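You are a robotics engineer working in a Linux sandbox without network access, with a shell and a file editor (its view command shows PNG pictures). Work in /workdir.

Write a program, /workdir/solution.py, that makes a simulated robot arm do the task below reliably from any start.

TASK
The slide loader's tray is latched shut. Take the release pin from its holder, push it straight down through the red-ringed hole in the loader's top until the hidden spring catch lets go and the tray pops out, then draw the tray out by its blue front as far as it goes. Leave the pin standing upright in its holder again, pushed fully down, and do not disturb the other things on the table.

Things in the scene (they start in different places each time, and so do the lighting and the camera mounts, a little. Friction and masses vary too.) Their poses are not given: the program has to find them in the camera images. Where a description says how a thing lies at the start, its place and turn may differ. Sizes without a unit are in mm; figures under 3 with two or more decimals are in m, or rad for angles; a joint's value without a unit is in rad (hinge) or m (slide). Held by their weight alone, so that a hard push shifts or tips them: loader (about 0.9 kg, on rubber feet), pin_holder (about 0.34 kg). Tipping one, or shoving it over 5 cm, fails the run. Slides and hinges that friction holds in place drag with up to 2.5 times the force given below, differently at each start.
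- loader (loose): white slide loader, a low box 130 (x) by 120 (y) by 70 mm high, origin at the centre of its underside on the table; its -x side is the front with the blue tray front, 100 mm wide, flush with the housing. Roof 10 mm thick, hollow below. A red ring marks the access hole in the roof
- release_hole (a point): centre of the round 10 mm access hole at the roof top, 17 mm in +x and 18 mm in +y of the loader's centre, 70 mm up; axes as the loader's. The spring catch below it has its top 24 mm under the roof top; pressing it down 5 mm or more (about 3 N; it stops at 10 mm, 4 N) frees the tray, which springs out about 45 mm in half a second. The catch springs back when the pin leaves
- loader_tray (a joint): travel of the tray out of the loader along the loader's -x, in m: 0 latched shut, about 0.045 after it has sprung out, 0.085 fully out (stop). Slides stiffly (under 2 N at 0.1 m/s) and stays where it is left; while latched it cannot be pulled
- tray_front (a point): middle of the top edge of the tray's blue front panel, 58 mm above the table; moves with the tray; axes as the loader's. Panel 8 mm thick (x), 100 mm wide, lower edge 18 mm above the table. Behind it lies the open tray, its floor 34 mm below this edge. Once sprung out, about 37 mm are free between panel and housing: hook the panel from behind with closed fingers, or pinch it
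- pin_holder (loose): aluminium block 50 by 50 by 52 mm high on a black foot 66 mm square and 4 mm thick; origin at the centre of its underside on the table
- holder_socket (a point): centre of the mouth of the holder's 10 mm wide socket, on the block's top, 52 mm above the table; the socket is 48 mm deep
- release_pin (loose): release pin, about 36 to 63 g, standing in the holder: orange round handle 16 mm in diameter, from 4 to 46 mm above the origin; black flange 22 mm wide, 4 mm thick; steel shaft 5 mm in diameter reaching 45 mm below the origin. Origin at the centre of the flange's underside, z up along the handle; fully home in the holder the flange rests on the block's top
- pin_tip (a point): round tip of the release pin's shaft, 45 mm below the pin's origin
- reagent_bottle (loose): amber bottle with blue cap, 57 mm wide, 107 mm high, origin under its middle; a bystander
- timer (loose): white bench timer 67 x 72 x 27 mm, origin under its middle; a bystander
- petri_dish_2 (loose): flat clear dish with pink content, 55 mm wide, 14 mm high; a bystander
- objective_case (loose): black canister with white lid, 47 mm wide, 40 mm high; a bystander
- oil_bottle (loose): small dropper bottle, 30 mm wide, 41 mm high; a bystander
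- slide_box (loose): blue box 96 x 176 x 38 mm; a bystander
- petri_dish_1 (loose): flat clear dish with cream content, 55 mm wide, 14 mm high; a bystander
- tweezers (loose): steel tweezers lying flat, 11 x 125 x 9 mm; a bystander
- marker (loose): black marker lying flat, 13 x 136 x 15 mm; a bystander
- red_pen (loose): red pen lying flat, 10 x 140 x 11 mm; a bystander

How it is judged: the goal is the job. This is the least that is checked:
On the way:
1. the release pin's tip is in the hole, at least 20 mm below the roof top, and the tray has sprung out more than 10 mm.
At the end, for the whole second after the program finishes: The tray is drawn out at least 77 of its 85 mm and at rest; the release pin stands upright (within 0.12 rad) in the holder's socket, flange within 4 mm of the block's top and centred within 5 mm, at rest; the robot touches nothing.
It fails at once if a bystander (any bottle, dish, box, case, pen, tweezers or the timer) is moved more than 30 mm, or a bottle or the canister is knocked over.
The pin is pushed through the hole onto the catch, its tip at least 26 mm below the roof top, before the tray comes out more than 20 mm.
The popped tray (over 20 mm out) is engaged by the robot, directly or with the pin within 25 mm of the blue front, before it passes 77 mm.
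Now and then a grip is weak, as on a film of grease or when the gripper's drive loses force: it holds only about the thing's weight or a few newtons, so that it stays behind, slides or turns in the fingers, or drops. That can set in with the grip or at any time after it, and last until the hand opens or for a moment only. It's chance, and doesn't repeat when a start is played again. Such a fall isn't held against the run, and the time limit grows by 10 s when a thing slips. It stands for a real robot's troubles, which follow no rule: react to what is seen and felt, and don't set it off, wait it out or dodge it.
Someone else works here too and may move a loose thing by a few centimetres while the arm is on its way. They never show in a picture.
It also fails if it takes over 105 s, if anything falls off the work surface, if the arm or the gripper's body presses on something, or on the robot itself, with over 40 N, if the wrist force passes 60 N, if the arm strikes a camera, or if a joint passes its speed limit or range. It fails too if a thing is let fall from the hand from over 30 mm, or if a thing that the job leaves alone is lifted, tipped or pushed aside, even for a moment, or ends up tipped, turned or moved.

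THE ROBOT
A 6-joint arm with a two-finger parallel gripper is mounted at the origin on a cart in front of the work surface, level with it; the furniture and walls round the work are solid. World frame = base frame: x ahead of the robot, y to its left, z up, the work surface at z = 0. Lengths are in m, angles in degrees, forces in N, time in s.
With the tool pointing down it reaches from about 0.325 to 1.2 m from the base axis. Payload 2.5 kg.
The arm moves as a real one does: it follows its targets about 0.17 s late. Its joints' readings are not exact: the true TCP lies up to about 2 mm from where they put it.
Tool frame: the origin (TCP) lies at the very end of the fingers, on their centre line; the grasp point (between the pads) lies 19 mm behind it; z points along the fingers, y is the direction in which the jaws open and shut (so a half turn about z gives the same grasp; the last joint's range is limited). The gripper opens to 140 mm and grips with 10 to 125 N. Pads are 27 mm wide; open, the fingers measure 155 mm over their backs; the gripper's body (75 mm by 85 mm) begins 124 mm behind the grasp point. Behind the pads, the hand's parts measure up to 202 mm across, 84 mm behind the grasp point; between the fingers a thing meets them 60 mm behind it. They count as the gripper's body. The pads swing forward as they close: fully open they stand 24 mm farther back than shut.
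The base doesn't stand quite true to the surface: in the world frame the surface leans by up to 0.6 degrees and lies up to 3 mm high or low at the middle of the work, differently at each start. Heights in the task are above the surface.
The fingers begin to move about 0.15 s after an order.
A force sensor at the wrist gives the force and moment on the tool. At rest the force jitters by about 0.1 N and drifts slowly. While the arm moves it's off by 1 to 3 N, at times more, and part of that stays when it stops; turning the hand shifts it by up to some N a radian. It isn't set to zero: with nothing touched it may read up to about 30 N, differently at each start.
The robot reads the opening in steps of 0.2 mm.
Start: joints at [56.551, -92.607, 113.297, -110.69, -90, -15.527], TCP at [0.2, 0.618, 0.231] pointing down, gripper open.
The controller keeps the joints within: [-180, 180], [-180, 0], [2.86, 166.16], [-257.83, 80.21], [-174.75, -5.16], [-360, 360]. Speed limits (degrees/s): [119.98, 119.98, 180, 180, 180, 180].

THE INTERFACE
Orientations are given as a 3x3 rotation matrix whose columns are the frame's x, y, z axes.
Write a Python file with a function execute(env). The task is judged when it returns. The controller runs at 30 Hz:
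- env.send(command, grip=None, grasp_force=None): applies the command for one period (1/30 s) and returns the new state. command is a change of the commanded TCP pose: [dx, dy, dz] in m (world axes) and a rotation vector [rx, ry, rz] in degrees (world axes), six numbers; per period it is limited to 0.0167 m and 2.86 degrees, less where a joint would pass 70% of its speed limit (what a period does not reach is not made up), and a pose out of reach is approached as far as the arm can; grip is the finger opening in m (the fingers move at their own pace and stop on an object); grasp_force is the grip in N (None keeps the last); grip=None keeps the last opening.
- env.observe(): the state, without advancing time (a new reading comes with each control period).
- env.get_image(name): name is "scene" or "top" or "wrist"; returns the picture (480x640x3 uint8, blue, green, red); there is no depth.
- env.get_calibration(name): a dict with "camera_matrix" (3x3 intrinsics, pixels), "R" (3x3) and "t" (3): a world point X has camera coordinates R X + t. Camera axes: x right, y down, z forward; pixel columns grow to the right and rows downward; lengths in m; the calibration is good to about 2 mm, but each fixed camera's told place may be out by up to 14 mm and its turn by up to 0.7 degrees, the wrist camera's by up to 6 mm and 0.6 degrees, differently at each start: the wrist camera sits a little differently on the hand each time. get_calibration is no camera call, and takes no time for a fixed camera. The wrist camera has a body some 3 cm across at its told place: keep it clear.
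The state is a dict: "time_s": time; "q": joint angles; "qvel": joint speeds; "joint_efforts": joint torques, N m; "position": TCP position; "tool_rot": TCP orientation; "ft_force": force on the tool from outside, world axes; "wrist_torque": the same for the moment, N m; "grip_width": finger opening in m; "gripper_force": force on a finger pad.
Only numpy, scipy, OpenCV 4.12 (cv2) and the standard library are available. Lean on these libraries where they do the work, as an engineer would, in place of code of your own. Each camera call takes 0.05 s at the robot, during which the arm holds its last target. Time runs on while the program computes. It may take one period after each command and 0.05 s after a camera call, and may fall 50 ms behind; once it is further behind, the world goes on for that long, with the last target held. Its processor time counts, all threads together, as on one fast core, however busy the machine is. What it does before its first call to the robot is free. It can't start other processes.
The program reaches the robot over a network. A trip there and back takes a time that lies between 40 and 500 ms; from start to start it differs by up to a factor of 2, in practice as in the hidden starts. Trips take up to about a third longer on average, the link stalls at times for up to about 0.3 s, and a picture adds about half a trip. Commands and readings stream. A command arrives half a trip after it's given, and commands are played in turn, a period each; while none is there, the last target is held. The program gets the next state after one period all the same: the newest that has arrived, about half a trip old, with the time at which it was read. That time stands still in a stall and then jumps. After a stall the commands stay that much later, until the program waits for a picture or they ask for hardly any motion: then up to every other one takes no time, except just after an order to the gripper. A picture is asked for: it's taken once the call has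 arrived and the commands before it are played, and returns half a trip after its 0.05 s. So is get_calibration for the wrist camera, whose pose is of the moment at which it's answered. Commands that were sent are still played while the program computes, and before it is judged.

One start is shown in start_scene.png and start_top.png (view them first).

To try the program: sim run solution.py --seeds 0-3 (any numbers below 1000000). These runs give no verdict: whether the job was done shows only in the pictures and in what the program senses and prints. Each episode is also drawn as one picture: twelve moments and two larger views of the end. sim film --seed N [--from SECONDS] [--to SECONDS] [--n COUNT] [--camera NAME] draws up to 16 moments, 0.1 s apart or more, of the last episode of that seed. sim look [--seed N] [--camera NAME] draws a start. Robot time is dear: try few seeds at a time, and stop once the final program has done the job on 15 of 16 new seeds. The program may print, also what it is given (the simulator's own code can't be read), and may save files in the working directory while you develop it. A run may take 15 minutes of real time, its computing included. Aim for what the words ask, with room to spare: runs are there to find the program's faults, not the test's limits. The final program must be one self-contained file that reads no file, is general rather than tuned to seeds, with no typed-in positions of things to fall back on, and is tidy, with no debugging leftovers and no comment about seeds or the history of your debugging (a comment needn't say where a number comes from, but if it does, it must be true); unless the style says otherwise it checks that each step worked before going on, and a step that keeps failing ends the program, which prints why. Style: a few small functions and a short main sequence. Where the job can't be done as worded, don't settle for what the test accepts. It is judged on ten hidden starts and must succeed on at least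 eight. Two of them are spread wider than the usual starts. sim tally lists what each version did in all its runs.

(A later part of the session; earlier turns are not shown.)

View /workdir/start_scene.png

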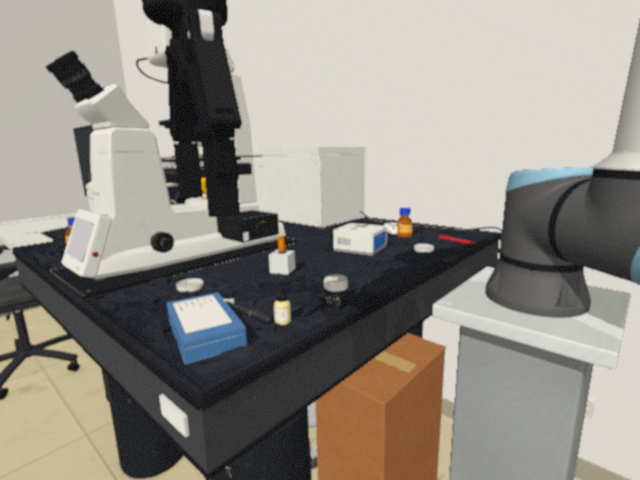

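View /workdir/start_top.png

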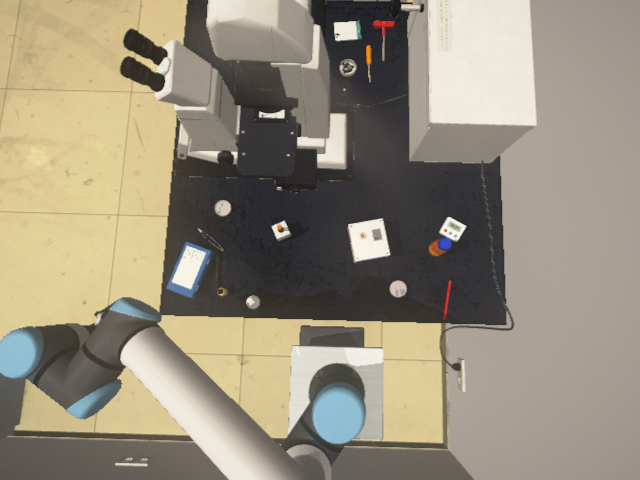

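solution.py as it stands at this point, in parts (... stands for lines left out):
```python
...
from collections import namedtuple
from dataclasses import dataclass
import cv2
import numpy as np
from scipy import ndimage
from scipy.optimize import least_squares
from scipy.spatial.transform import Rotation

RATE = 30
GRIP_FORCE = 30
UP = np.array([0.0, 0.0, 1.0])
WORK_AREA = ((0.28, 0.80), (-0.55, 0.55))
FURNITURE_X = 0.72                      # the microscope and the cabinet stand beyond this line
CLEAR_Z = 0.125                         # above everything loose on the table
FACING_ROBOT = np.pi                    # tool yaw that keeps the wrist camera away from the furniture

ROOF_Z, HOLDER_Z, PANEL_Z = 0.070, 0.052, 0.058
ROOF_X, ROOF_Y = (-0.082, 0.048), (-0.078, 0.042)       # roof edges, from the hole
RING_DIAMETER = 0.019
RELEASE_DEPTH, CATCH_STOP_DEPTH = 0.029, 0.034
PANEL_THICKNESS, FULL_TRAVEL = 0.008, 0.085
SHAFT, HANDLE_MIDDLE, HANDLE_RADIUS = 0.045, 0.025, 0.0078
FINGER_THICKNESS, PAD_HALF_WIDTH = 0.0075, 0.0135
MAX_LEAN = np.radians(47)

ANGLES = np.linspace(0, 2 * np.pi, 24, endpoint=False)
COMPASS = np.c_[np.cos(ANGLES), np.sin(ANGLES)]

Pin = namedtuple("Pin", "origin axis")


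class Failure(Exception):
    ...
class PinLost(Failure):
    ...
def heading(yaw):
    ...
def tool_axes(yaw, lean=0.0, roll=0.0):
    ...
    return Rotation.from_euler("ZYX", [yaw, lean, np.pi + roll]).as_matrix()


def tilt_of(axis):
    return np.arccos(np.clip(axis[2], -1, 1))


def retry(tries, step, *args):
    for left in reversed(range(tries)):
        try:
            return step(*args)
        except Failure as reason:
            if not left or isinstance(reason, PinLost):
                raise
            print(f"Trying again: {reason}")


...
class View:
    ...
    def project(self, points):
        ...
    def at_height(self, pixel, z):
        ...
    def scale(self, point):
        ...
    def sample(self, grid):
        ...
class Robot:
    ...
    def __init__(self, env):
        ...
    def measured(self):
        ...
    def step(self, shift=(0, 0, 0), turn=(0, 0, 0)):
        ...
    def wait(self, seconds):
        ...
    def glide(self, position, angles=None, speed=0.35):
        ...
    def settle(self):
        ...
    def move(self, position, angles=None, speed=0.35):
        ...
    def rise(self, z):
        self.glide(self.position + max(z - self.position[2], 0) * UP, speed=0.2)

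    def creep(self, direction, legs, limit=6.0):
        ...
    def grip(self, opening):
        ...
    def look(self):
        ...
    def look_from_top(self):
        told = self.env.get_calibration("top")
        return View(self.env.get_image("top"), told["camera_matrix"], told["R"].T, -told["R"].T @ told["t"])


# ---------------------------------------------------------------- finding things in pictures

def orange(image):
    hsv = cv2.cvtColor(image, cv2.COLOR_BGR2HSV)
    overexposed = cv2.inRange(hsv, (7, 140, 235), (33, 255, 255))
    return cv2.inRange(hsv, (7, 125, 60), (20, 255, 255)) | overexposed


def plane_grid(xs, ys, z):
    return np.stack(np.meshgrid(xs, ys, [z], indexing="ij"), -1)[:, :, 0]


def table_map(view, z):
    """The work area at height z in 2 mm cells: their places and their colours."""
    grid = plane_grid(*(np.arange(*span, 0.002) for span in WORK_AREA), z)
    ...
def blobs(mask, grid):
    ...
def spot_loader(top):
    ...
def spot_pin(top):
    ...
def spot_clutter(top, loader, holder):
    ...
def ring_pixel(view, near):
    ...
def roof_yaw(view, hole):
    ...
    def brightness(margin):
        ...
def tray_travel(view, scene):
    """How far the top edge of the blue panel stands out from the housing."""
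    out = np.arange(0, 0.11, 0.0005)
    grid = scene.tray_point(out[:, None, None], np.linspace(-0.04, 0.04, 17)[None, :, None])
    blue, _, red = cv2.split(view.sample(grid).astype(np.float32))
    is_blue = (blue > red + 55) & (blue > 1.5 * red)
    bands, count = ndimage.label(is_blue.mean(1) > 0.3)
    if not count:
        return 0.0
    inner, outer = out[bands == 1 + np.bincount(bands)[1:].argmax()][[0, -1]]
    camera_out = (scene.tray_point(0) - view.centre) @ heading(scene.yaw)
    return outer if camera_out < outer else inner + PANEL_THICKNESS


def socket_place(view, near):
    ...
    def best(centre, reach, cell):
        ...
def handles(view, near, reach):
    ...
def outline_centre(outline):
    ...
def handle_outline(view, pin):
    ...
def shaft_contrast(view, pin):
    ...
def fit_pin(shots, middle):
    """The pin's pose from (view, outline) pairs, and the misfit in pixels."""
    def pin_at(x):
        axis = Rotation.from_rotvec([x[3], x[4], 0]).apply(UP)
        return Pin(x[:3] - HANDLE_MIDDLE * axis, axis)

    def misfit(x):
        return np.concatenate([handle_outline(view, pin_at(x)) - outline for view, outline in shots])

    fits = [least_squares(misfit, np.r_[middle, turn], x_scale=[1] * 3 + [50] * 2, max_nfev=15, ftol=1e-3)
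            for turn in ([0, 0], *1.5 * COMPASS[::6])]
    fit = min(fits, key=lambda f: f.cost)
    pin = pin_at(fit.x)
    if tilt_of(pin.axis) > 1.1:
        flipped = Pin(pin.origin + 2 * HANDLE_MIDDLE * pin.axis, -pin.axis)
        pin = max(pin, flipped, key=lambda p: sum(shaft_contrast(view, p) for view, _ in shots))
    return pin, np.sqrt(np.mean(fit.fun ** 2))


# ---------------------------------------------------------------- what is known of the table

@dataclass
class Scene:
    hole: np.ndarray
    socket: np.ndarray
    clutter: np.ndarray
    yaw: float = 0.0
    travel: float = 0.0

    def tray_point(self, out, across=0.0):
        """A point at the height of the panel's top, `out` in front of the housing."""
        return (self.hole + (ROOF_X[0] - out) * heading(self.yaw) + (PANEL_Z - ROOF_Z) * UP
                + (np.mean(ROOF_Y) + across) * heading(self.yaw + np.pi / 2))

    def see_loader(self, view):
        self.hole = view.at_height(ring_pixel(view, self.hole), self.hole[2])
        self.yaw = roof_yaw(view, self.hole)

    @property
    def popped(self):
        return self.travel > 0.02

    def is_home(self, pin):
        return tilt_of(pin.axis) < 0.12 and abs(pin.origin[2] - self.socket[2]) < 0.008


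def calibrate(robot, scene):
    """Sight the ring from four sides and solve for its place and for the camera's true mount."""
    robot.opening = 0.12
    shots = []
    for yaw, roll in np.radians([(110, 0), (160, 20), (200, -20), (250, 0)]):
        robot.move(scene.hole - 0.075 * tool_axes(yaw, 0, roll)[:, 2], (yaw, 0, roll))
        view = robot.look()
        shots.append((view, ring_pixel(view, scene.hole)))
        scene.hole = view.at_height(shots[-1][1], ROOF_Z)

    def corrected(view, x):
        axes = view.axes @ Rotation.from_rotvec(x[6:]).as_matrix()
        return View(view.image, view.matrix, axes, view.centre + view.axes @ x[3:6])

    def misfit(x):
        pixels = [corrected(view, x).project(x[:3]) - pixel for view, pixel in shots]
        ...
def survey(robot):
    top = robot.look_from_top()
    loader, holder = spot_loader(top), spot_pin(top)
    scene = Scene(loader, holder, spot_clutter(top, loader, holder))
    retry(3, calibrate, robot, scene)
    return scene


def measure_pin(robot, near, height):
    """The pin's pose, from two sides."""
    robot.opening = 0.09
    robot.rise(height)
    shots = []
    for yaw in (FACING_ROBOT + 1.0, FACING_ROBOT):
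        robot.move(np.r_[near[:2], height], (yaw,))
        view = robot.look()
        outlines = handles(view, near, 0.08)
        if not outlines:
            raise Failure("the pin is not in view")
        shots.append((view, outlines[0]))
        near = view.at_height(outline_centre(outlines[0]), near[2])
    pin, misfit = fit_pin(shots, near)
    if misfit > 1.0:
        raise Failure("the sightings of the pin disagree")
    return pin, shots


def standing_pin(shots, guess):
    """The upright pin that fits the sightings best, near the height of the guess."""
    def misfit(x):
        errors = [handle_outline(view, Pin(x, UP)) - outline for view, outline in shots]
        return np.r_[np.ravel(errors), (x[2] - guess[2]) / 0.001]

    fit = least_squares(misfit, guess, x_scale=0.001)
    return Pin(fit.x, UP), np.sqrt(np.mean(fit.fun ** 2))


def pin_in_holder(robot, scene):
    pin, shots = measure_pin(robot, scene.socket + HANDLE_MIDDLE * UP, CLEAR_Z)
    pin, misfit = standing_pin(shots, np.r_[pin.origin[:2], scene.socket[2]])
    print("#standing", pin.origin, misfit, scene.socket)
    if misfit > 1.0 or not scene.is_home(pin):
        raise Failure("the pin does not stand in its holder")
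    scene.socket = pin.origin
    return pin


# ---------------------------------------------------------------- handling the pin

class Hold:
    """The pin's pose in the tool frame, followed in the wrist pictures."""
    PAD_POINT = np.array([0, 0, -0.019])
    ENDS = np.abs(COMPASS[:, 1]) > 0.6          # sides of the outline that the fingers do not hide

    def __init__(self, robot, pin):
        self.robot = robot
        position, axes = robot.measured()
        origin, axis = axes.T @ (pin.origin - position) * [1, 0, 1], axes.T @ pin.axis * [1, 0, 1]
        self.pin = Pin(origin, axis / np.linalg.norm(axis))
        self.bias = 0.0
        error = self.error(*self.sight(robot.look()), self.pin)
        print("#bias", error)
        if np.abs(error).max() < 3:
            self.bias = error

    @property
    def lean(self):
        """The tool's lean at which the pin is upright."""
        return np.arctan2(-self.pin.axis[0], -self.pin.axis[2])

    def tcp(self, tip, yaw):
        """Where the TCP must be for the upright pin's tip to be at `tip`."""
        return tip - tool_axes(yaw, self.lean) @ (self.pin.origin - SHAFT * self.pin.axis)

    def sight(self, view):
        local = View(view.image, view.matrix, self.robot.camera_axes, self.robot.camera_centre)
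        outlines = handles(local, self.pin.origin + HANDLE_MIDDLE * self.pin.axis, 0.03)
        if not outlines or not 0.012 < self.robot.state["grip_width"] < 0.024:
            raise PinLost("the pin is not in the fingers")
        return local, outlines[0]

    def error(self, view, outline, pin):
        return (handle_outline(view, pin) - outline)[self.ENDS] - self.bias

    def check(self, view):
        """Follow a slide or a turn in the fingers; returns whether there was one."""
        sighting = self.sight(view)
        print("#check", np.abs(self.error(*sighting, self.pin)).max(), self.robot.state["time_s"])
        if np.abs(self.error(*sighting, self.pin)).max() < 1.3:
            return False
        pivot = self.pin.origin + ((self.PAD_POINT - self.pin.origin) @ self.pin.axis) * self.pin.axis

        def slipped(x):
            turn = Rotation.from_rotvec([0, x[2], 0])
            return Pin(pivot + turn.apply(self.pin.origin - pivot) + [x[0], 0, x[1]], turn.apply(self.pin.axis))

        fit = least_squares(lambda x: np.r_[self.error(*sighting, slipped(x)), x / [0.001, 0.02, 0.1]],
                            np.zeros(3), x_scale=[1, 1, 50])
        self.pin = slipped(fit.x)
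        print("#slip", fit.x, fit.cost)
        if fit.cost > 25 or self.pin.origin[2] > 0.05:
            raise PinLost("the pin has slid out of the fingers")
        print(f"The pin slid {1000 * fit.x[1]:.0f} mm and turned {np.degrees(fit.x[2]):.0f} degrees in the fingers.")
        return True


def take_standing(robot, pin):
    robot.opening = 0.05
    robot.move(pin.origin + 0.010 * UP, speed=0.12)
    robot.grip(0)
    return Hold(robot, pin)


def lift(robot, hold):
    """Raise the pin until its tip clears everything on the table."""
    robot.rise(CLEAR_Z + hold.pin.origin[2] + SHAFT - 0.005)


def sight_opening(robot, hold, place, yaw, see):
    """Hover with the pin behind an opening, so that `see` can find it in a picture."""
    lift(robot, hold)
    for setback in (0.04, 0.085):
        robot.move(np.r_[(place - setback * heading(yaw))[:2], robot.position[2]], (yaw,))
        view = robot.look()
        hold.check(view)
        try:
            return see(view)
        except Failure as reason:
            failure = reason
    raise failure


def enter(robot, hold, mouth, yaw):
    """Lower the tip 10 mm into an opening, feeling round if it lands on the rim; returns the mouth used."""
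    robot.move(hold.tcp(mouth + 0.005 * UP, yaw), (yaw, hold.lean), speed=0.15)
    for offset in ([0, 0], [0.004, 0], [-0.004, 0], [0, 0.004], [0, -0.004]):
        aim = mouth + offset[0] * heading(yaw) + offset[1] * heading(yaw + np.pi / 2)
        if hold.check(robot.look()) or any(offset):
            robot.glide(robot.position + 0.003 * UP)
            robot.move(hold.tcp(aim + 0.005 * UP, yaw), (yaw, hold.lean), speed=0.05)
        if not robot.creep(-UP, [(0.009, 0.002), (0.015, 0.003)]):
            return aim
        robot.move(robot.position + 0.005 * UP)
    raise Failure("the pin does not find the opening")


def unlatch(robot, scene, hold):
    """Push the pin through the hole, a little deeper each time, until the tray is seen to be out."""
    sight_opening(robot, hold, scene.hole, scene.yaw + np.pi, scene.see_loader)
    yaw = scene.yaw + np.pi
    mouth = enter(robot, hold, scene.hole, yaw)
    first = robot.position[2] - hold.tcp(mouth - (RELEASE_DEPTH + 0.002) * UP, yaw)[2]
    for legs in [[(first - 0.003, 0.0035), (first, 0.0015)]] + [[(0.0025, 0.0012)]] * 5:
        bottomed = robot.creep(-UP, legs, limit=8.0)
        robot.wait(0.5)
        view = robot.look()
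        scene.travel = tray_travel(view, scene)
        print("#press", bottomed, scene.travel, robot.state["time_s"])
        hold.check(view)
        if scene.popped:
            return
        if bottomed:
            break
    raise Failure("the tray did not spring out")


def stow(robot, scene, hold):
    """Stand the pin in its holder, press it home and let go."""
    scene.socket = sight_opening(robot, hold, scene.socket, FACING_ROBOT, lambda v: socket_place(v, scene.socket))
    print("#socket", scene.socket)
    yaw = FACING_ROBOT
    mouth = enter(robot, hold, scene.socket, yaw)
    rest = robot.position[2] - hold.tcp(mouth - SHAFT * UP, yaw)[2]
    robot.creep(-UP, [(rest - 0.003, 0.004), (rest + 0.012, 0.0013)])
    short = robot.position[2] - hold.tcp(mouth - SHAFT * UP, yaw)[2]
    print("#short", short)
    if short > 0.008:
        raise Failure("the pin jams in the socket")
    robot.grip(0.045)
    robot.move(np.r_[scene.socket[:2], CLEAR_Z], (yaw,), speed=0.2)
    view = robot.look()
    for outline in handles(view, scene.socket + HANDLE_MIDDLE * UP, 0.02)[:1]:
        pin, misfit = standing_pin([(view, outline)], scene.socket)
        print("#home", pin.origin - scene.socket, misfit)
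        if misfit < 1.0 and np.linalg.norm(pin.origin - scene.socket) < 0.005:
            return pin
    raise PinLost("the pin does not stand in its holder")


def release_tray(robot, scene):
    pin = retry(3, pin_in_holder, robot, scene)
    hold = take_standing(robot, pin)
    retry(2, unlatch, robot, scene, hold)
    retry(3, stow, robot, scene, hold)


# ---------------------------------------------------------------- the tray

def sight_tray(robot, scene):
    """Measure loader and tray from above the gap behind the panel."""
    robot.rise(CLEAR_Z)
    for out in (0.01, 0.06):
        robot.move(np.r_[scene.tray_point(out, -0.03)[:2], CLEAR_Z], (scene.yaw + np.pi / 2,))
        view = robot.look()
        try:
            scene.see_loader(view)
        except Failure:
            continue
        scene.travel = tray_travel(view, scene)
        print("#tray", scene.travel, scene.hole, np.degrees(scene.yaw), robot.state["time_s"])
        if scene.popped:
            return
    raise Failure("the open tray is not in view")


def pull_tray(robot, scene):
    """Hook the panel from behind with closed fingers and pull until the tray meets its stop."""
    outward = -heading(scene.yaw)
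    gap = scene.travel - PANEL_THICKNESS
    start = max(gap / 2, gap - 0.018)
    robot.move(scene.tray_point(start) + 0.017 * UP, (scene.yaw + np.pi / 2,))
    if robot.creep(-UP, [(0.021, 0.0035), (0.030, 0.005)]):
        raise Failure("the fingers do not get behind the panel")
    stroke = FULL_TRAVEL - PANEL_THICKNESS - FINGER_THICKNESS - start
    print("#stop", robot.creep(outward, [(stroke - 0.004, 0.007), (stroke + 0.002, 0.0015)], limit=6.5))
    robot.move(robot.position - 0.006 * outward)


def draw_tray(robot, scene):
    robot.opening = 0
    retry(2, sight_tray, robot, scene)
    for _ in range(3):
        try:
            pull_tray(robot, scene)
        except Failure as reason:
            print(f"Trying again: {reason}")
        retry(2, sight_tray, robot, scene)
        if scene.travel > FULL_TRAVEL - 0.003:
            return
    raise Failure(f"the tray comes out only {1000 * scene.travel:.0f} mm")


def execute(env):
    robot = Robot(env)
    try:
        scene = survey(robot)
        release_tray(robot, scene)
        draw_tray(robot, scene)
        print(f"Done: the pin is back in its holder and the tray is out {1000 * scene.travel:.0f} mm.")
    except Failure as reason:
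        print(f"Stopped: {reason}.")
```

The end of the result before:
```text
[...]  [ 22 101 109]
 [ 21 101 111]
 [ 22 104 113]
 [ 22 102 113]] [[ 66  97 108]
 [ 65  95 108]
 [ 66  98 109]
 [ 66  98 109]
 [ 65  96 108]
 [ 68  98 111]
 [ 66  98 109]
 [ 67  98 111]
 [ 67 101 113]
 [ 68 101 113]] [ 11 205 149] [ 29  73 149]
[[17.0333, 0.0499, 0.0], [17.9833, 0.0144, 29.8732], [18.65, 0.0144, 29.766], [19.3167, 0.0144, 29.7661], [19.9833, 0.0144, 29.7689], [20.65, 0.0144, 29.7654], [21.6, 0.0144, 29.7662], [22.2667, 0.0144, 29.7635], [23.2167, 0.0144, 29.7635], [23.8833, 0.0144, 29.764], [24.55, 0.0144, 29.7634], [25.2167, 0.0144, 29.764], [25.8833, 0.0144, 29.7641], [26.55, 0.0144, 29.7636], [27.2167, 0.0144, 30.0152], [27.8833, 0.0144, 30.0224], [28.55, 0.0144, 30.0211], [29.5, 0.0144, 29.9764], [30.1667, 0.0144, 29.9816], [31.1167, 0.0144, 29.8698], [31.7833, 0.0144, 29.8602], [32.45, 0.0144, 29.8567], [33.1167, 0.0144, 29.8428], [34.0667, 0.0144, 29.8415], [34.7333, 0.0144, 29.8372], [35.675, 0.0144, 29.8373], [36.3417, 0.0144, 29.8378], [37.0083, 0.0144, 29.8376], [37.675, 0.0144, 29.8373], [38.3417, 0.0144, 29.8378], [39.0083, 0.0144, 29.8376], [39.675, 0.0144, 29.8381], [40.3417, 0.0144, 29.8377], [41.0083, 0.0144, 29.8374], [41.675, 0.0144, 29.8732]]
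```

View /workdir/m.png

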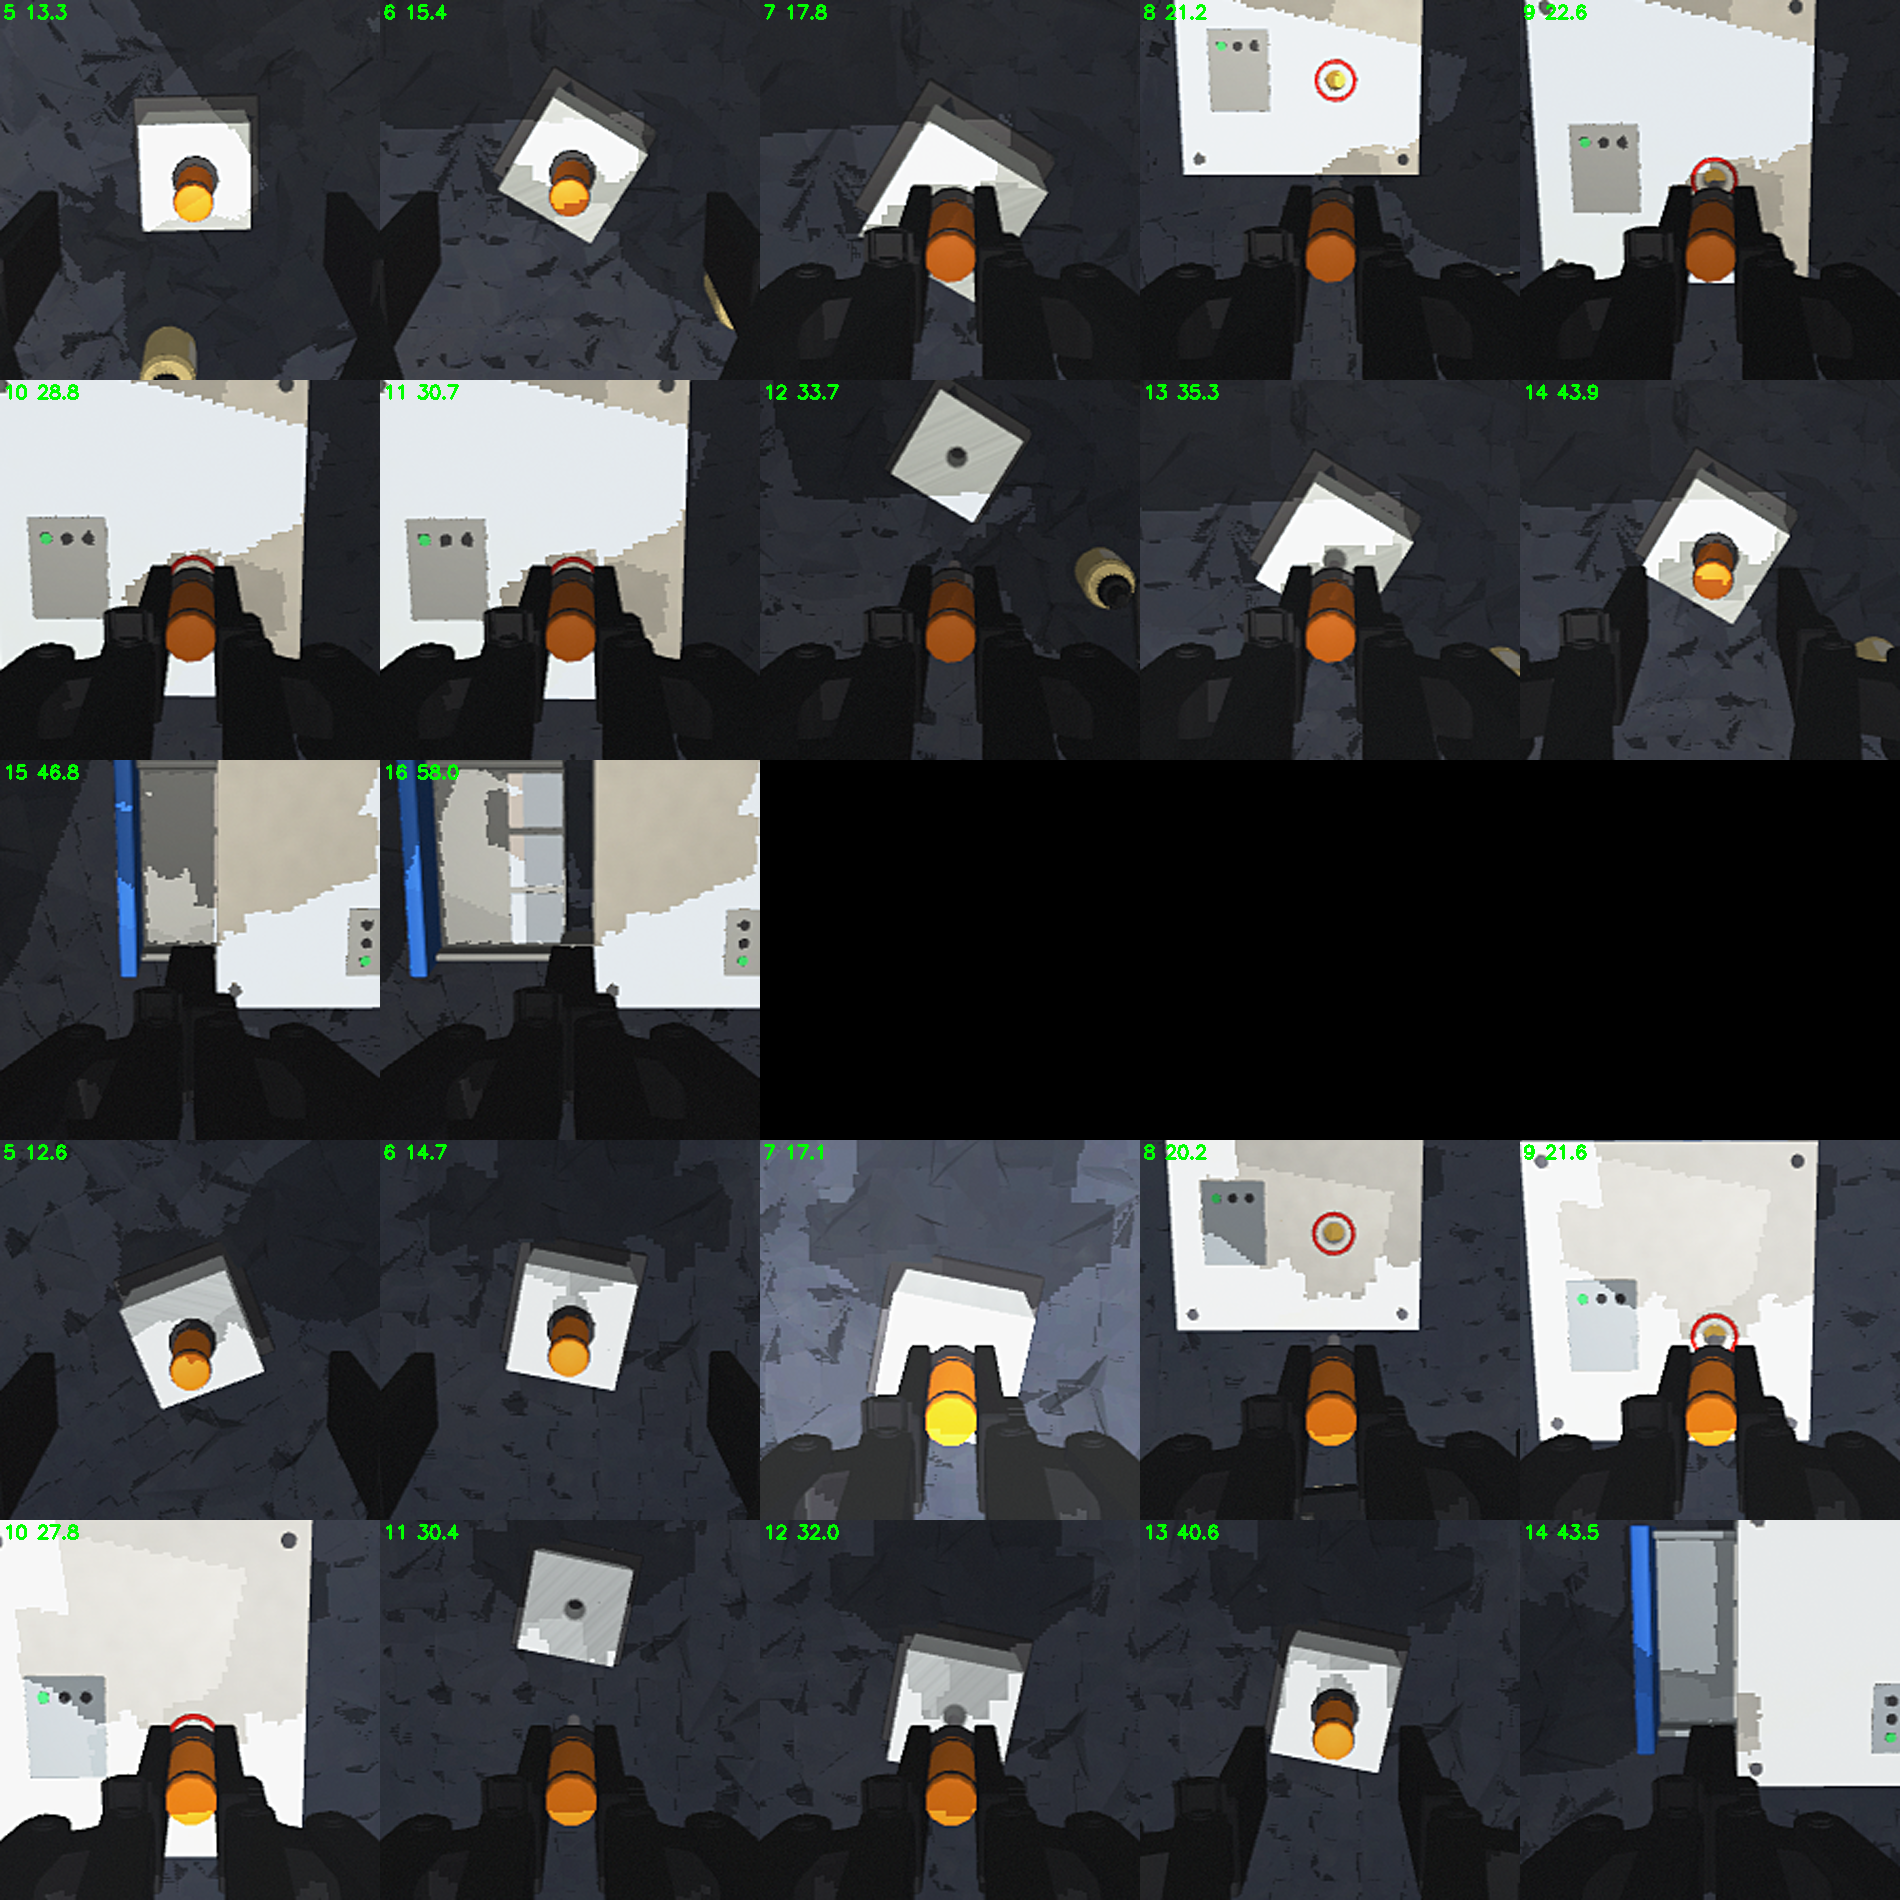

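```bash
cd /workdir; python3 - <<'E'
s=open('solution.py').read()
def rep(a,b):
    global s
    assert s.count(a)==1,a
    s=s.replace(a,b)
def between(a,b,new):
    global s
    i=s.index(a);j=s.index(b,i);s=s[:i]+new+s[j:]
between('def orange(','def plane_grid','''def orange(image):
    """Mask of the handle's colour, which turns yellow where it is overexposed."""
    hue = cv2.cvtColor(image, cv2.COLOR_BGR2HSV)[..., 0]
    blue, red = image[..., 0].astype(np.float32), image[..., 2]
    return ((blue < 0.76 * red - 25) & (hue >= 7) & (hue <= np.where(red > 230, 33, 19))).astype(np.uint8)


''')
rep("(blue > 1.5 * red)","(blue > 1.3 * red)")
rep('''        self.glide(self.position + max(z - self.position[2], 0) * UP, speed=0.2)
''','''        """Go straight up to at least z, then point the tool down."""
        self.glide(self.position + max(z - self.position[2], 0) * UP, speed=0.2)
        self.glide(self.position, self.angles[:1])
''')
rep('''def retry(''','''def bearing_of(axis):
    return np.arctan2(axis[1], axis[0])


def is_lying(pin):
    return tilt_of(pin.axis) > 1.1


def retry(''')
rep("if tilt_of(pin.axis) > 1.1:\n        flipped","if is_lying(pin):\n        flipped")
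rep('''abs(pin.origin[2] - self.socket[2]) < 0.008
''','''abs(pin.origin[2] - self.socket[2]) < 0.008

    def obstacles(self):
        """Points on the tops of everything that stands on the table."""
        out, across = np.meshgrid(np.linspace(-np.ptp(ROOF_X), self.travel, 9), np.linspace(-0.06, 0.06, 6))
        loader = self.tray_point(out.reshape(-1, 1), across.reshape(-1, 1)) + (ROOF_Z - PANEL_Z) * UP
        holder = self.socket + 0.03 * np.c_[COMPASS, np.zeros(len(COMPASS))][::3]
        return np.vstack([self.clutter, loader, holder])


def clearance(obstacles, tcp, yaw, lean, balls=HAND_BALLS):
    """Least gap between the hand and the obstacles, the furniture or the robot's own base."""
    centres, radii = tcp + balls[:, :3] @ tool_axes(yaw, lean).T, balls[:, 3]
    offsets = centres[:, None] - obstacles
    offsets[..., 2] = offsets[..., 2].clip(min=0)
    gaps = [np.linalg.norm(offsets, axis=2).min(1), FURNITURE_X - centres[:, 0],
            WORK_AREA[1][1] - np.abs(centres[:, 1]), np.hypot(*centres[:, :2].T) - BASE_RADIUS]
    return (np.min(gaps, 0) - radii).min()
''')
rep('''MAX_LEAN = np.radians(47)
''','''LYING_TILT = np.radians(94)             # a lying pin rests on its flange and the end of its handle
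MAX_LEAN = LYING_TILT / 2

# Balls (x, y, z, radius in the tool frame) that cover fingers, gripper, wrist and camera.
HAND_BALLS = np.array([(0, 0, -0.025, 0.025), (0, 0, -0.06, 0.035), (0, 0.035, -0.11, 0.035), (0, -0.035, -0.11, 0.035),
                       (0, 0, -0.17, 0.06), (0, 0, -0.27, 0.06), (0, 0, -0.38, 0.08), (0.075, 0, -0.224, 0.03)])
''')
rep("CLEAR_Z = 0.125 ","BASE_RADIUS = 0.28                      # the hand keeps this far from the robot's axis\nCLEAR_Z = 0.125 ")
between('def measure_pin(','# ---------------------------------------------------------------- the tray','''def standing_pin(shots, guess):
    """The upright pin that fits the sightings best, near the height of the guess, and the misfit."""
    def misfit(x):
        errors = [handle_outline(view, Pin(x, UP)) - outline for view, outline in shots]
        return np.r_[np.ravel(errors), (x[2] - guess[2]) / 0.001]

    fit = least_squares(misfit, guess, x_scale=0.001)
    return Pin(fit.x, UP), np.sqrt(np.mean(fit.fun ** 2))


def measure_pin(robot, scene, near, height):
    """The pose of the free pin, seen from two sides with the fingertips at the given height."""
    robot.opening = 0.09
    robot.rise(height)
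    shots = []
    for yaw in (FACING_ROBOT + 1.0, FACING_ROBOT):
        robot.move(np.r_[near[:2], height], (yaw,))
        view = robot.look()
        outlines = handles(view, near, 0.08)
        if not outlines:
            raise Failure("the pin is not in view")
        shots.append((view, outlines[0]))
        near = view.at_height(outline_centre(outlines[0]), near[2])
    pin, misfit = fit_pin(shots, near)
    print("#fit", pin, np.degrees(tilt_of(pin.axis)), misfit, scene.hole, robot.state["time_s"])
    if scene.is_home(pin):
        pin, misfit = standing_pin(shots, np.r_[pin.origin[:2], scene.socket[2]])
        scene.socket = pin.origin
    if misfit > 1.0 or not -0.005 < pin.origin[2] < 0.11:
        raise Failure("the sightings of the pin disagree")
    return pin


def pin_in_holder(robot, scene):
    pin = measure_pin(robot, scene, scene.socket + HANDLE_MIDDLE * UP, CLEAR_Z)
    if not scene.is_home(pin):
        raise Failure("the pin does not stand in its holder")
    return pin


def find_pin(robot, scene):
    """Look for the lost pin from high up, between loader and holder and then round each."""
    robot.opening = 0.12
    robot.rise(SEARCH_Z)
    bottle = scene.clutter[scene.clutter[:, 2] > 0.1, :2]
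    middle = (scene.hole + scene.socket) / 2
    for x, y in (middle[:2], scene.hole[:2], scene.socket[:2], (0.64, middle[1]), (0.42, middle[1])):
        robot.move(np.array([np.clip(x + 0.03, 0.42, 0.64), y, SEARCH_Z + 0.04]), (FACING_ROBOT,))
        view = robot.look()
        for outline in handles(view, np.array([x, y, 0.04]), 0.4):
            near = view.at_height(outline_centre(outline), 0.04)
            on_table = WORK_AREA[0][0] < near[0] < FURNITURE_X and abs(near[1]) < WORK_AREA[1][1]
            if on_table and not np.any(np.linalg.norm(bottle - near[:2], axis=1) < 0.015):
                try:
                    return retry(2, measure_pin, robot, scene, near, SEARCH_Z)
                except Failure as reason:
                    print(f"Searching on: {reason}")
    raise Failure("the pin cannot be found")


# ---------------------------------------------------------------- handling the pin

class Hold:
    """The pin's pose in the tool frame, followed in the wrist pictures."""
    PAD_POINT = np.array([0, 0, -0.019])
    ENDS = np.abs(COMPASS[:, 1]) > 0.6          # the sides of the outline that the fingers do not hide

    def __init__(self, robot, pin):
        self.robot, self.bias = robot, 0.0
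        position, axes = robot.measured()
        origin, axis = axes.T @ (pin.origin - position) * [1, 0, 1], axes.T @ pin.axis * [1, 0, 1]
        self.pin = Pin(origin, axis / np.linalg.norm(axis))
        sighting = self.sight(robot.look())
        if sighting:
            error = self.error(*sighting, self.pin)
            print("#bias", error, self.pin)
            if tilt_of(pin.axis) < 0.01 and np.abs(error).max() < 3:
                self.bias = error
            else:
                self.refit(sighting, spread=(0.0015, 0.002, 0.04))

    @property
    def lean(self):
        """The tool's lean at which the pin is upright."""
        return np.arctan2(-self.pin.axis[0], -self.pin.axis[2])

    def tcp(self, tip, yaw):
        """Where the TCP must be for the upright pin's tip to be at `tip`."""
        return tip - tool_axes(yaw, self.lean) @ (self.pin.origin - SHAFT * self.pin.axis)

    def sight(self, view):
        """The view in the tool frame and the handle's outline in it, or None if it is felt but not seen."""
        local = View(view.image, view.matrix, self.robot.camera_axes, self.robot.camera_centre)
        outlines = handles(local, self.pin.origin + HANDLE_MIDDLE * self.pin.axis, 0.03)
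        if self.robot.state["grip_width"] < 0.008 or not (outlines or self.robot.state["gripper_force"] > 1):
            raise PinLost("the pin is not in the fingers")
        return (local, outlines[0]) if outlines else None

    def error(self, view, outline, pin):
        return (handle_outline(view, pin) - outline)[self.ENDS] - self.bias

    def refit(self, sighting, spread):
        """Shift and turn the pin between the pads, by about the given spread, to fit the sighting."""
        pivot = self.pin.origin + ((self.PAD_POINT - self.pin.origin) @ self.pin.axis) * self.pin.axis

        def moved(x):
            turn = Rotation.from_rotvec([0, x[2], 0])
            return Pin(pivot + turn.apply(self.pin.origin - pivot) + [x[0], 0, x[1]], turn.apply(self.pin.axis))

        fit = least_squares(lambda x: np.r_[self.error(*sighting, moved(x)), x / spread], np.zeros(3), x_scale=spread)
        print("#refit", fit.x, fit.cost)
        self.pin = moved(fit.x)

    def check(self, view):
        """Follow a slide or a turn in the fingers; returns whether there was one."""
        sighting = self.sight(view)
        if not sighting or np.abs(self.error(*sighting, self.pin)).max() < 1.6:
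            return False
        self.refit(sighting, spread=(0.001, 0.02, 0.1))
        print("The pin has shifted in the fingers.")
        return True


def grip_point(pin, lean):
    """The TCP for a grip on the handle that stays clear of the flange and of what the pin lies on."""
    along = np.interp(tilt_of(pin.axis) - lean, (0, MAX_LEAN, np.pi / 2), (0.010, 0.016, 0.024))
    return pin.origin + along * pin.axis + is_lying(pin) * (PAD_HALF_WIDTH * np.sin(lean) - 0.007) * UP


def grip_angles(scene, pin):
    """Yaw and lean for taking the pin.

    A lying pin is taken with the hand leaning half way over, so that leaning as far the other way
    stands it up. Where there is no room for that, it is taken from above, to be laid down elsewhere.
    """
    yaw = bearing_of(pin.axis)
    if is_lying(pin) and clearance(scene.obstacles(), grip_point(pin, MAX_LEAN), yaw, MAX_LEAN) > 0.008:
        return yaw, MAX_LEAN
    if tilt_of(pin.axis) < 0.05:
        return FACING_ROBOT, 0.0
    return yaw + np.pi * (np.cos(yaw - FACING_ROBOT) < 0), 0.0


def take(robot, scene, pin):
    """Grip the pin by its handle and lift it clear."""
    yaw, lean = grip_angles(scene, pin)
    target = grip_point(pin, lean)
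    robot.opening = 0.034 if is_lying(pin) else 0.05
    robot.glide(np.r_[target[:2], robot.position[2]], (yaw,))
    if scene.is_home(pin):
        robot.move(target, speed=0.12)
    else:
        drop = 0.03 if is_lying(pin) else 0.042
        robot.move(target + drop * UP, (yaw, lean), speed=0.2)
        if robot.creep(-UP, [(drop - 0.005, 0.004), (drop, 0.0018)]):
            robot.move(robot.position + 0.002 * UP)
    view = robot.look()
    outlines = handles(view, pin.origin + HANDLE_MIDDLE * pin.axis, 0.007)
    if not outlines or robot.position[2] > target[2] + 0.005:
        raise PinLost("the pin is not between the fingers")
    robot.grip(0)
    if robot.state["gripper_force"] < GRIP_FORCE / 3:
        raise PinLost("the grip is weak")
    hold = Hold(robot, pin)
    if not is_lying(pin) and not scene.is_home(pin):
        robot.glide(robot.position + 0.035 * pin.axis, speed=0.06)
    lift(robot, hold)
    return hold


def lift(robot, hold):
    """Raise the pin until its tip clears everything on the table."""
    robot.rise(CLEAR_Z + hold.pin.origin[2] + SHAFT - 0.005)


def lay_down(robot, scene, hold):
    """Lay the crosswise held pin where the hand has room to lean over it; returns its new pose."""
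    obstacles = scene.obstacles()
    balls = np.vstack([HAND_BALLS, (0.03, 0, -0.03, 0.03), (0.05, 0, -0.05, 0.03)])

    def merit(spot):
        room = clearance(obstacles, np.array([*spot[:2], 0.012]), spot[2], MAX_LEAN, balls)
        return min(room, 0.045) - 0.03 * np.linalg.norm(spot[:2] - robot.position[:2])

    x, y, bearing = max(((x, y, bearing) for x in np.arange(0.38, 0.66, 0.04) for y in np.arange(-0.32, 0.33, 0.04)
                         for bearing in np.radians([70, 90, 110, 250, 270, 290])), key=merit)
    print("#lay", x, y, bearing, merit((x, y, bearing)))
    table = scene.hole[2] - ROOF_Z
    robot.glide(np.array([x, y, robot.position[2]]), (bearing + np.pi * (hold.pin.axis[0] < 0),))
    robot.move(np.array([x, y, table + 0.013]), speed=0.2)
    robot.creep(-UP, [(0.018, 0.002)], limit=3.0)
    robot.grip(0.034)
    return retry(2, measure_pin, robot, scene, np.array([x, y, table + 0.01]), CLEAR_Z)


def sight_opening(robot, hold, place, yaw, see):
    """Hover with the pin behind an opening, so that `see` can find it in a picture."""
    lift(robot, hold)
    for setback in (0.04, 0.085):
        robot.move(np.r_[(place - setback * heading(yaw))[:2], robot.position[2]], (yaw,))
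        view = robot.look()
        hold.check(view)
        try:
            see(view)
            return view
        except Failure as reason:
            failure = reason
    raise failure


def enter(robot, hold, mouth, yaw):
    """Lower the tip 10 mm into an opening, feeling round if it lands on the rim; returns the mouth used."""
    robot.move(hold.tcp(mouth + 0.005 * UP, yaw), (yaw, hold.lean), speed=0.15)
    for offset in ([0, 0], [0.004, 0], [-0.004, 0], [0, 0.004], [0, -0.004]):
        aim = mouth + offset[0] * heading(yaw) + offset[1] * heading(yaw + np.pi / 2)
        if hold.check(robot.look()) or any(offset):
            robot.glide(robot.position + 0.003 * UP)
            robot.move(hold.tcp(aim + 0.005 * UP, yaw), (yaw, hold.lean), speed=0.05)
        if not robot.creep(-UP, [(0.008, 0.0025), (0.015, 0.0035)]):
            return aim
        print("#rim", robot.position[2] - hold.tcp(aim, yaw)[2])
        robot.move(robot.position + 0.005 * UP)
    raise Failure("the pin does not find the opening")


def unlatch(robot, scene, hold):
    """Push the pin through the hole, a little deeper each time, until the tray is seen to be out."""
    view = sight_opening(robot, hold, scene.hole, scene.yaw + np.pi, scene.see_loader)
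    scene.travel = tray_travel(view, scene)
    if scene.popped or abs(hold.lean) > STRAIGHT:
        return
    yaw = scene.yaw + np.pi
    mouth = enter(robot, hold, scene.hole, yaw)
    first = robot.position[2] - hold.tcp(mouth - (RELEASE_DEPTH + 0.0025) * UP, yaw)[2]
    for legs in [[(first - 0.003, 0.0045), (first, 0.002)]] + [[(0.003, 0.0015)]] * 4:
        bottomed = robot.creep(-UP, legs, limit=8.0)
        robot.wait(0.4)
        view = robot.look()
        scene.travel = tray_travel(view, scene)
        print("#press", bottomed, scene.travel, robot.state["time_s"])
        hold.check(view)
        if scene.popped or bottomed:
            break
    if not scene.popped:
        raise Failure("the tray did not spring out")


def stowing_yaw(scene, hold):
    """The yaw that leaves the hand most room if it must lean to stand the pin up."""
    if abs(hold.lean) < STRAIGHT:
        return FACING_ROBOT
    obstacles, tip = scene.obstacles(), scene.socket - SHAFT * UP
    return max(ANGLES, key=lambda yaw: 0.002 * np.cos(yaw - FACING_ROBOT)
               + min(clearance(obstacles, hold.tcp(tip, yaw), yaw, hold.lean, HAND_BALLS[2:]), 0.04))


def stow(robot, scene, hold):
    """Stand the pin in its holder, press it home and let go; returns the pin as seen there."""
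    sight_opening(robot, hold, scene.socket, stowing_yaw(scene, hold), scene.see_socket)
    print("#socket", scene.socket, hold.lean, robot.state["time_s"])
    yaw = stowing_yaw(scene, hold)
    robot.glide(robot.position, (yaw,))
    mouth = enter(robot, hold, scene.socket, yaw)
    home = hold.tcp(mouth - SHAFT * UP, yaw)[2]
    rest = robot.position[2] - home
    robot.creep(-UP, [(rest - 0.004, 0.0045), (rest + 0.012, 0.0015)])
    print("#short", robot.position[2] - home)
    if robot.position[2] > home + 0.012:
        raise Failure("the pin jams in the socket")
    robot.grip(0.045)
    robot.rise(CLEAR_Z)
    robot.move(np.r_[scene.socket[:2], CLEAR_Z])
    view = robot.look()
    for outline in handles(view, scene.socket + HANDLE_MIDDLE * UP, 0.02)[:1]:
        pin, misfit = standing_pin([(view, outline)], scene.socket)
        print("#home", pin.origin - scene.socket, misfit)
        if misfit < 1.0 and np.linalg.norm(pin.origin - scene.socket) < 0.005:
            return pin
    raise PinLost("the pin does not stand in its holder")


def use_pin(robot, scene, pin):
    """Take the pin, do with it what this grip allows, and put it down; returns its new pose."""
    hold = take(robot, scene, pin)
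    if abs(hold.lean) > MAX_LEAN + 0.35:
        return lay_down(robot, scene, hold)
    if not scene.popped and abs(hold.lean) < STRAIGHT:
        try:
            unlatch(robot, scene, hold)
        except PinLost:
            raise
        except Failure as reason:
            print(f"Putting the pin back for a fresh grip: {reason}")
    return retry(3, stow, robot, scene, hold)


def release_tray(robot, scene):
    """Work with the pin until the tray is out and the pin is home."""
    pin = retry(3, pin_in_holder, robot, scene)
    for _ in range(6):
        try:
            pin = use_pin(robot, scene, pin)
        except PinLost as reason:
            print(f"Looking for the pin: {reason}")
            robot.grip(0.034)
            pin = find_pin(robot, scene)
        if scene.popped and scene.is_home(pin):
            return
    raise Failure("the pin does not get back into its holder" if scene.popped else "the tray stays latched")


''')
rep('''    @property
    def popped''','''    def see_socket(self, view):
        self.socket = socket_place(view, self.socket)

    @property
    def popped''')
rep("FACING_ROBOT = np.pi ","SEARCH_Z = 0.16                         # above the pin even when it stands in the loader\nFACING_ROBOT = np.pi ")
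rep("MAX_LEAN = LYING_TILT / 2\n","MAX_LEAN = LYING_TILT / 2\nSTRAIGHT = 0.12                         # a pin within this angle of the fingers is fit for pressing\n")
rep("RELEASE_DEPTH, CATCH_STOP_DEPTH = 0.029, 0.034","RELEASE_DEPTH = 0.029")
rep('''    print("#stop", robot.creep(outward, [(stroke - 0.004, 0.007), (stroke + 0.002, 0.0015)], limit=6.5))
''','''    if not robot.creep(outward, [(stroke - 0.003, 0.010)], limit=8.0):
        print("#stop", robot.creep(outward, [(0.0045, 0.0015)], limit=1.2), robot.position)
''')
open('solution.py','w').write(s)
E
cat > drop.py <<'E'

# ---- dev: let the pin go DROP_AFTER seconds after the first grip
_step2 = Robot.step
_d = {'t0': None, 'done': False}
def _s2(self, *a, **k):
    want = self.opening
    if _d['t0'] is None and want == 0: _d['t0'] = self.state['time_s']
    if _d['t0'] is not None and not _d['done']:
        dt = self.state['time_s'] - _d['t0'] - DROP_AFTER
        if dt > 0: self.opening = 0.0175
        if dt > DROP_FOR: _d['done'] = True; print('dropped at', self.position)
    _step2(self, *a, **k); self.opening = want
Robot.step = _s2
E
cat > mk.sh <<'E'
cat solution.py hook.py > dev.py
[ -n "$1" ] && { echo "DROP_AFTER, DROP_FOR = $1, ${2:-0.6}"; cat drop.py; } >> dev.py
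true
E
sh mk.sh; sim run dev.py --seeds 3-4; sh mk.sh 2.9;  sim run dev.py --seeds 6
```

```text
seed 3: ran (48.86 s, 0.05 s of it while the program computed)
  peaks (forces smoothed over 0.04 s; joint_speed as a share of its limit): {'wrist_N': 15.64, 'joint_speed': 0.52}; upsets: ['loader was moved 25 mm at 2.6 s']
  printed:
    #fit Pin(origin=array([ 0.435 , -0.3073,  0.0468]), axis=array([0.0046, 0.0116, 0.9999])) 0.7126883148020737 0.4374555553945183 [ 0.5295 -0.0054  0.0668] 13.925
    #bias [-0.7818 -0.5966 -0.6219  0.1957 -0.124  -0.132   0.588   0.1445  0.0773 -0.1225 -0.1568 -0.4157 -0.6208 -0.6484] Pin(origin=array([0.0001, 0.    , 0.0102]), axis=array([-0.0002, -0.    , -1.    ]))
    #press False 0.0455 25.1583
    #socket [ 0.4356 -0.3073  0.0478] 0.00022577067498837672 27.8833
    #short 0.00025731425823635745
    #home [ 0.0004 -0.      0.0003] 0.3213417690160314
    #tray 0.045 [ 0.5307 -0.0047  0.0668] 4.0 38.775
    #stop False [ 0.3793 -0.0333  0.0418]
    #tray 0.0855 [ 0.5307 -0.0047  0.0668] 4.5 47.5167
    Done: the pin is back in its holder and the tray is out 86 mm.
    dump 4d75
seed 4: ran (51.76 s, 0.06 s of it while the program computed)
  peaks (forces smoothed over 0.04 s; joint_speed as a share of its limit): {'wrist_N': 14.99, 'joint_speed': 0.53}
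  printed:
    #fit Pin(origin=array([ 0.5128, -0.3989,  0.0533]), axis=array([-0.0139,  0.0014,  0.9999])) 0.8008555394089989 0.2492477225213544 [ 0.6534 -0.0194  0.0711] 14.7583
    #bias [ 0.2246  0.4195  0.7817  1.023   0.5165  0.6418  0.7343  0.242  -0.1016 -0.5663 -0.4708 -0.8392 -1.1265 -1.2026] Pin(origin=array([0.0001, 0.    , 0.0101]), axis=array([-0.0002, -0.    , -1.    ]))
    #press False 0.043500000000000004 26.7
    #socket [ 0.513  -0.3996  0.053 ] 0.00020844575482698743 29.8167
    #short 0.0003463071408122548
    #home [ 0.0002  0.     -0.0001] 0.2016158632734572
    #tray 0.043000000000000003 [ 0.6527 -0.0187  0.0711] -19.0 41.55
    #stop True [0.5045 0.0133 0.0461]
    #tray 0.083 [ 0.6521 -0.0186  0.0711] -18.5 50.4
    Done: the pin is back in its holder and the tray is out 83 mm.
    dump d6f7
seed 3 drawn, picture: /workdir/pics/film_11_3.png
seed 4 drawn, picture: /workdir/pics/film_11_4.png
2 run
seed 6: ran (66.63 s, 0.12 s of it while the program computed)
  peaks (forces smoothed over 0.04 s; joint_speed as a share of its limit): {'wrist_N': 15.3, 'joint_speed': 0.48}
  printed:
    #fit Pin(origin=array([0.4889, 0.2616, 0.0539]), axis=array([0.019 , 0.0068, 0.9998])) 1.1566646190579777 0.28749249069078053 [0.5805 0.006  0.0708] 14.7083
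    #bias [-1.0404 -1.8101 -1.9885 -1.2179 -1.4752 -0.9502 -0.3367 -0.1629  0.1406 -0.1319  0.0034 -0.6048 -0.6373 -0.7412] Pin(origin=array([ 0.0001, -0.    ,  0.0101]), axis=array([-0.0002,  0.    , -1.    ]))
    dropped at [0.6203 0.0022 0.1751]
    Looking for the pin: the pin is not in the fingers
    #fit Pin(origin=array([0.4889, 0.2619, 0.0542]), axis=array([0.0233, 0.0075, 0.9997])) 1.4024657663130453 0.2620551110757055 [0.5805 0.006  0.0708] 27.125
    #bias [-1.0535 -1.3261 -1.4887 -1.2364 -0.7858 -0.332  -0.3495 -0.1509 -0.2109 -0.3746  0.02   -0.8476 -0.9889 -1.4366] Pin(origin=array([ 0.0001, -0.    ,  0.0101]), axis=array([-0.0002,  0.    , -1.    ]))
    #press False 0.0455 40.0
    #socket [0.4891 0.2616 0.0541] 0.00021941390473144388 42.7167
    #short 0.00034093748643442
    #home [0.0003 0.0002 0.0003] 0.349091557889475
    #tray 0.0455 [0.5815 0.0067 0.0708] -5.5 55.075
    #stop False [0.4275 0.0035 0.0458]
    #tray 0.08650000000000001 [0.5814 0.0067 0.0708] -5.5 65.2583
    Done: the pin is back in its holder and the tray is out 87 mm.
    dump 234c
seed 6 drawn, picture: /workdir/pics/film_12_6.png
1 run
```

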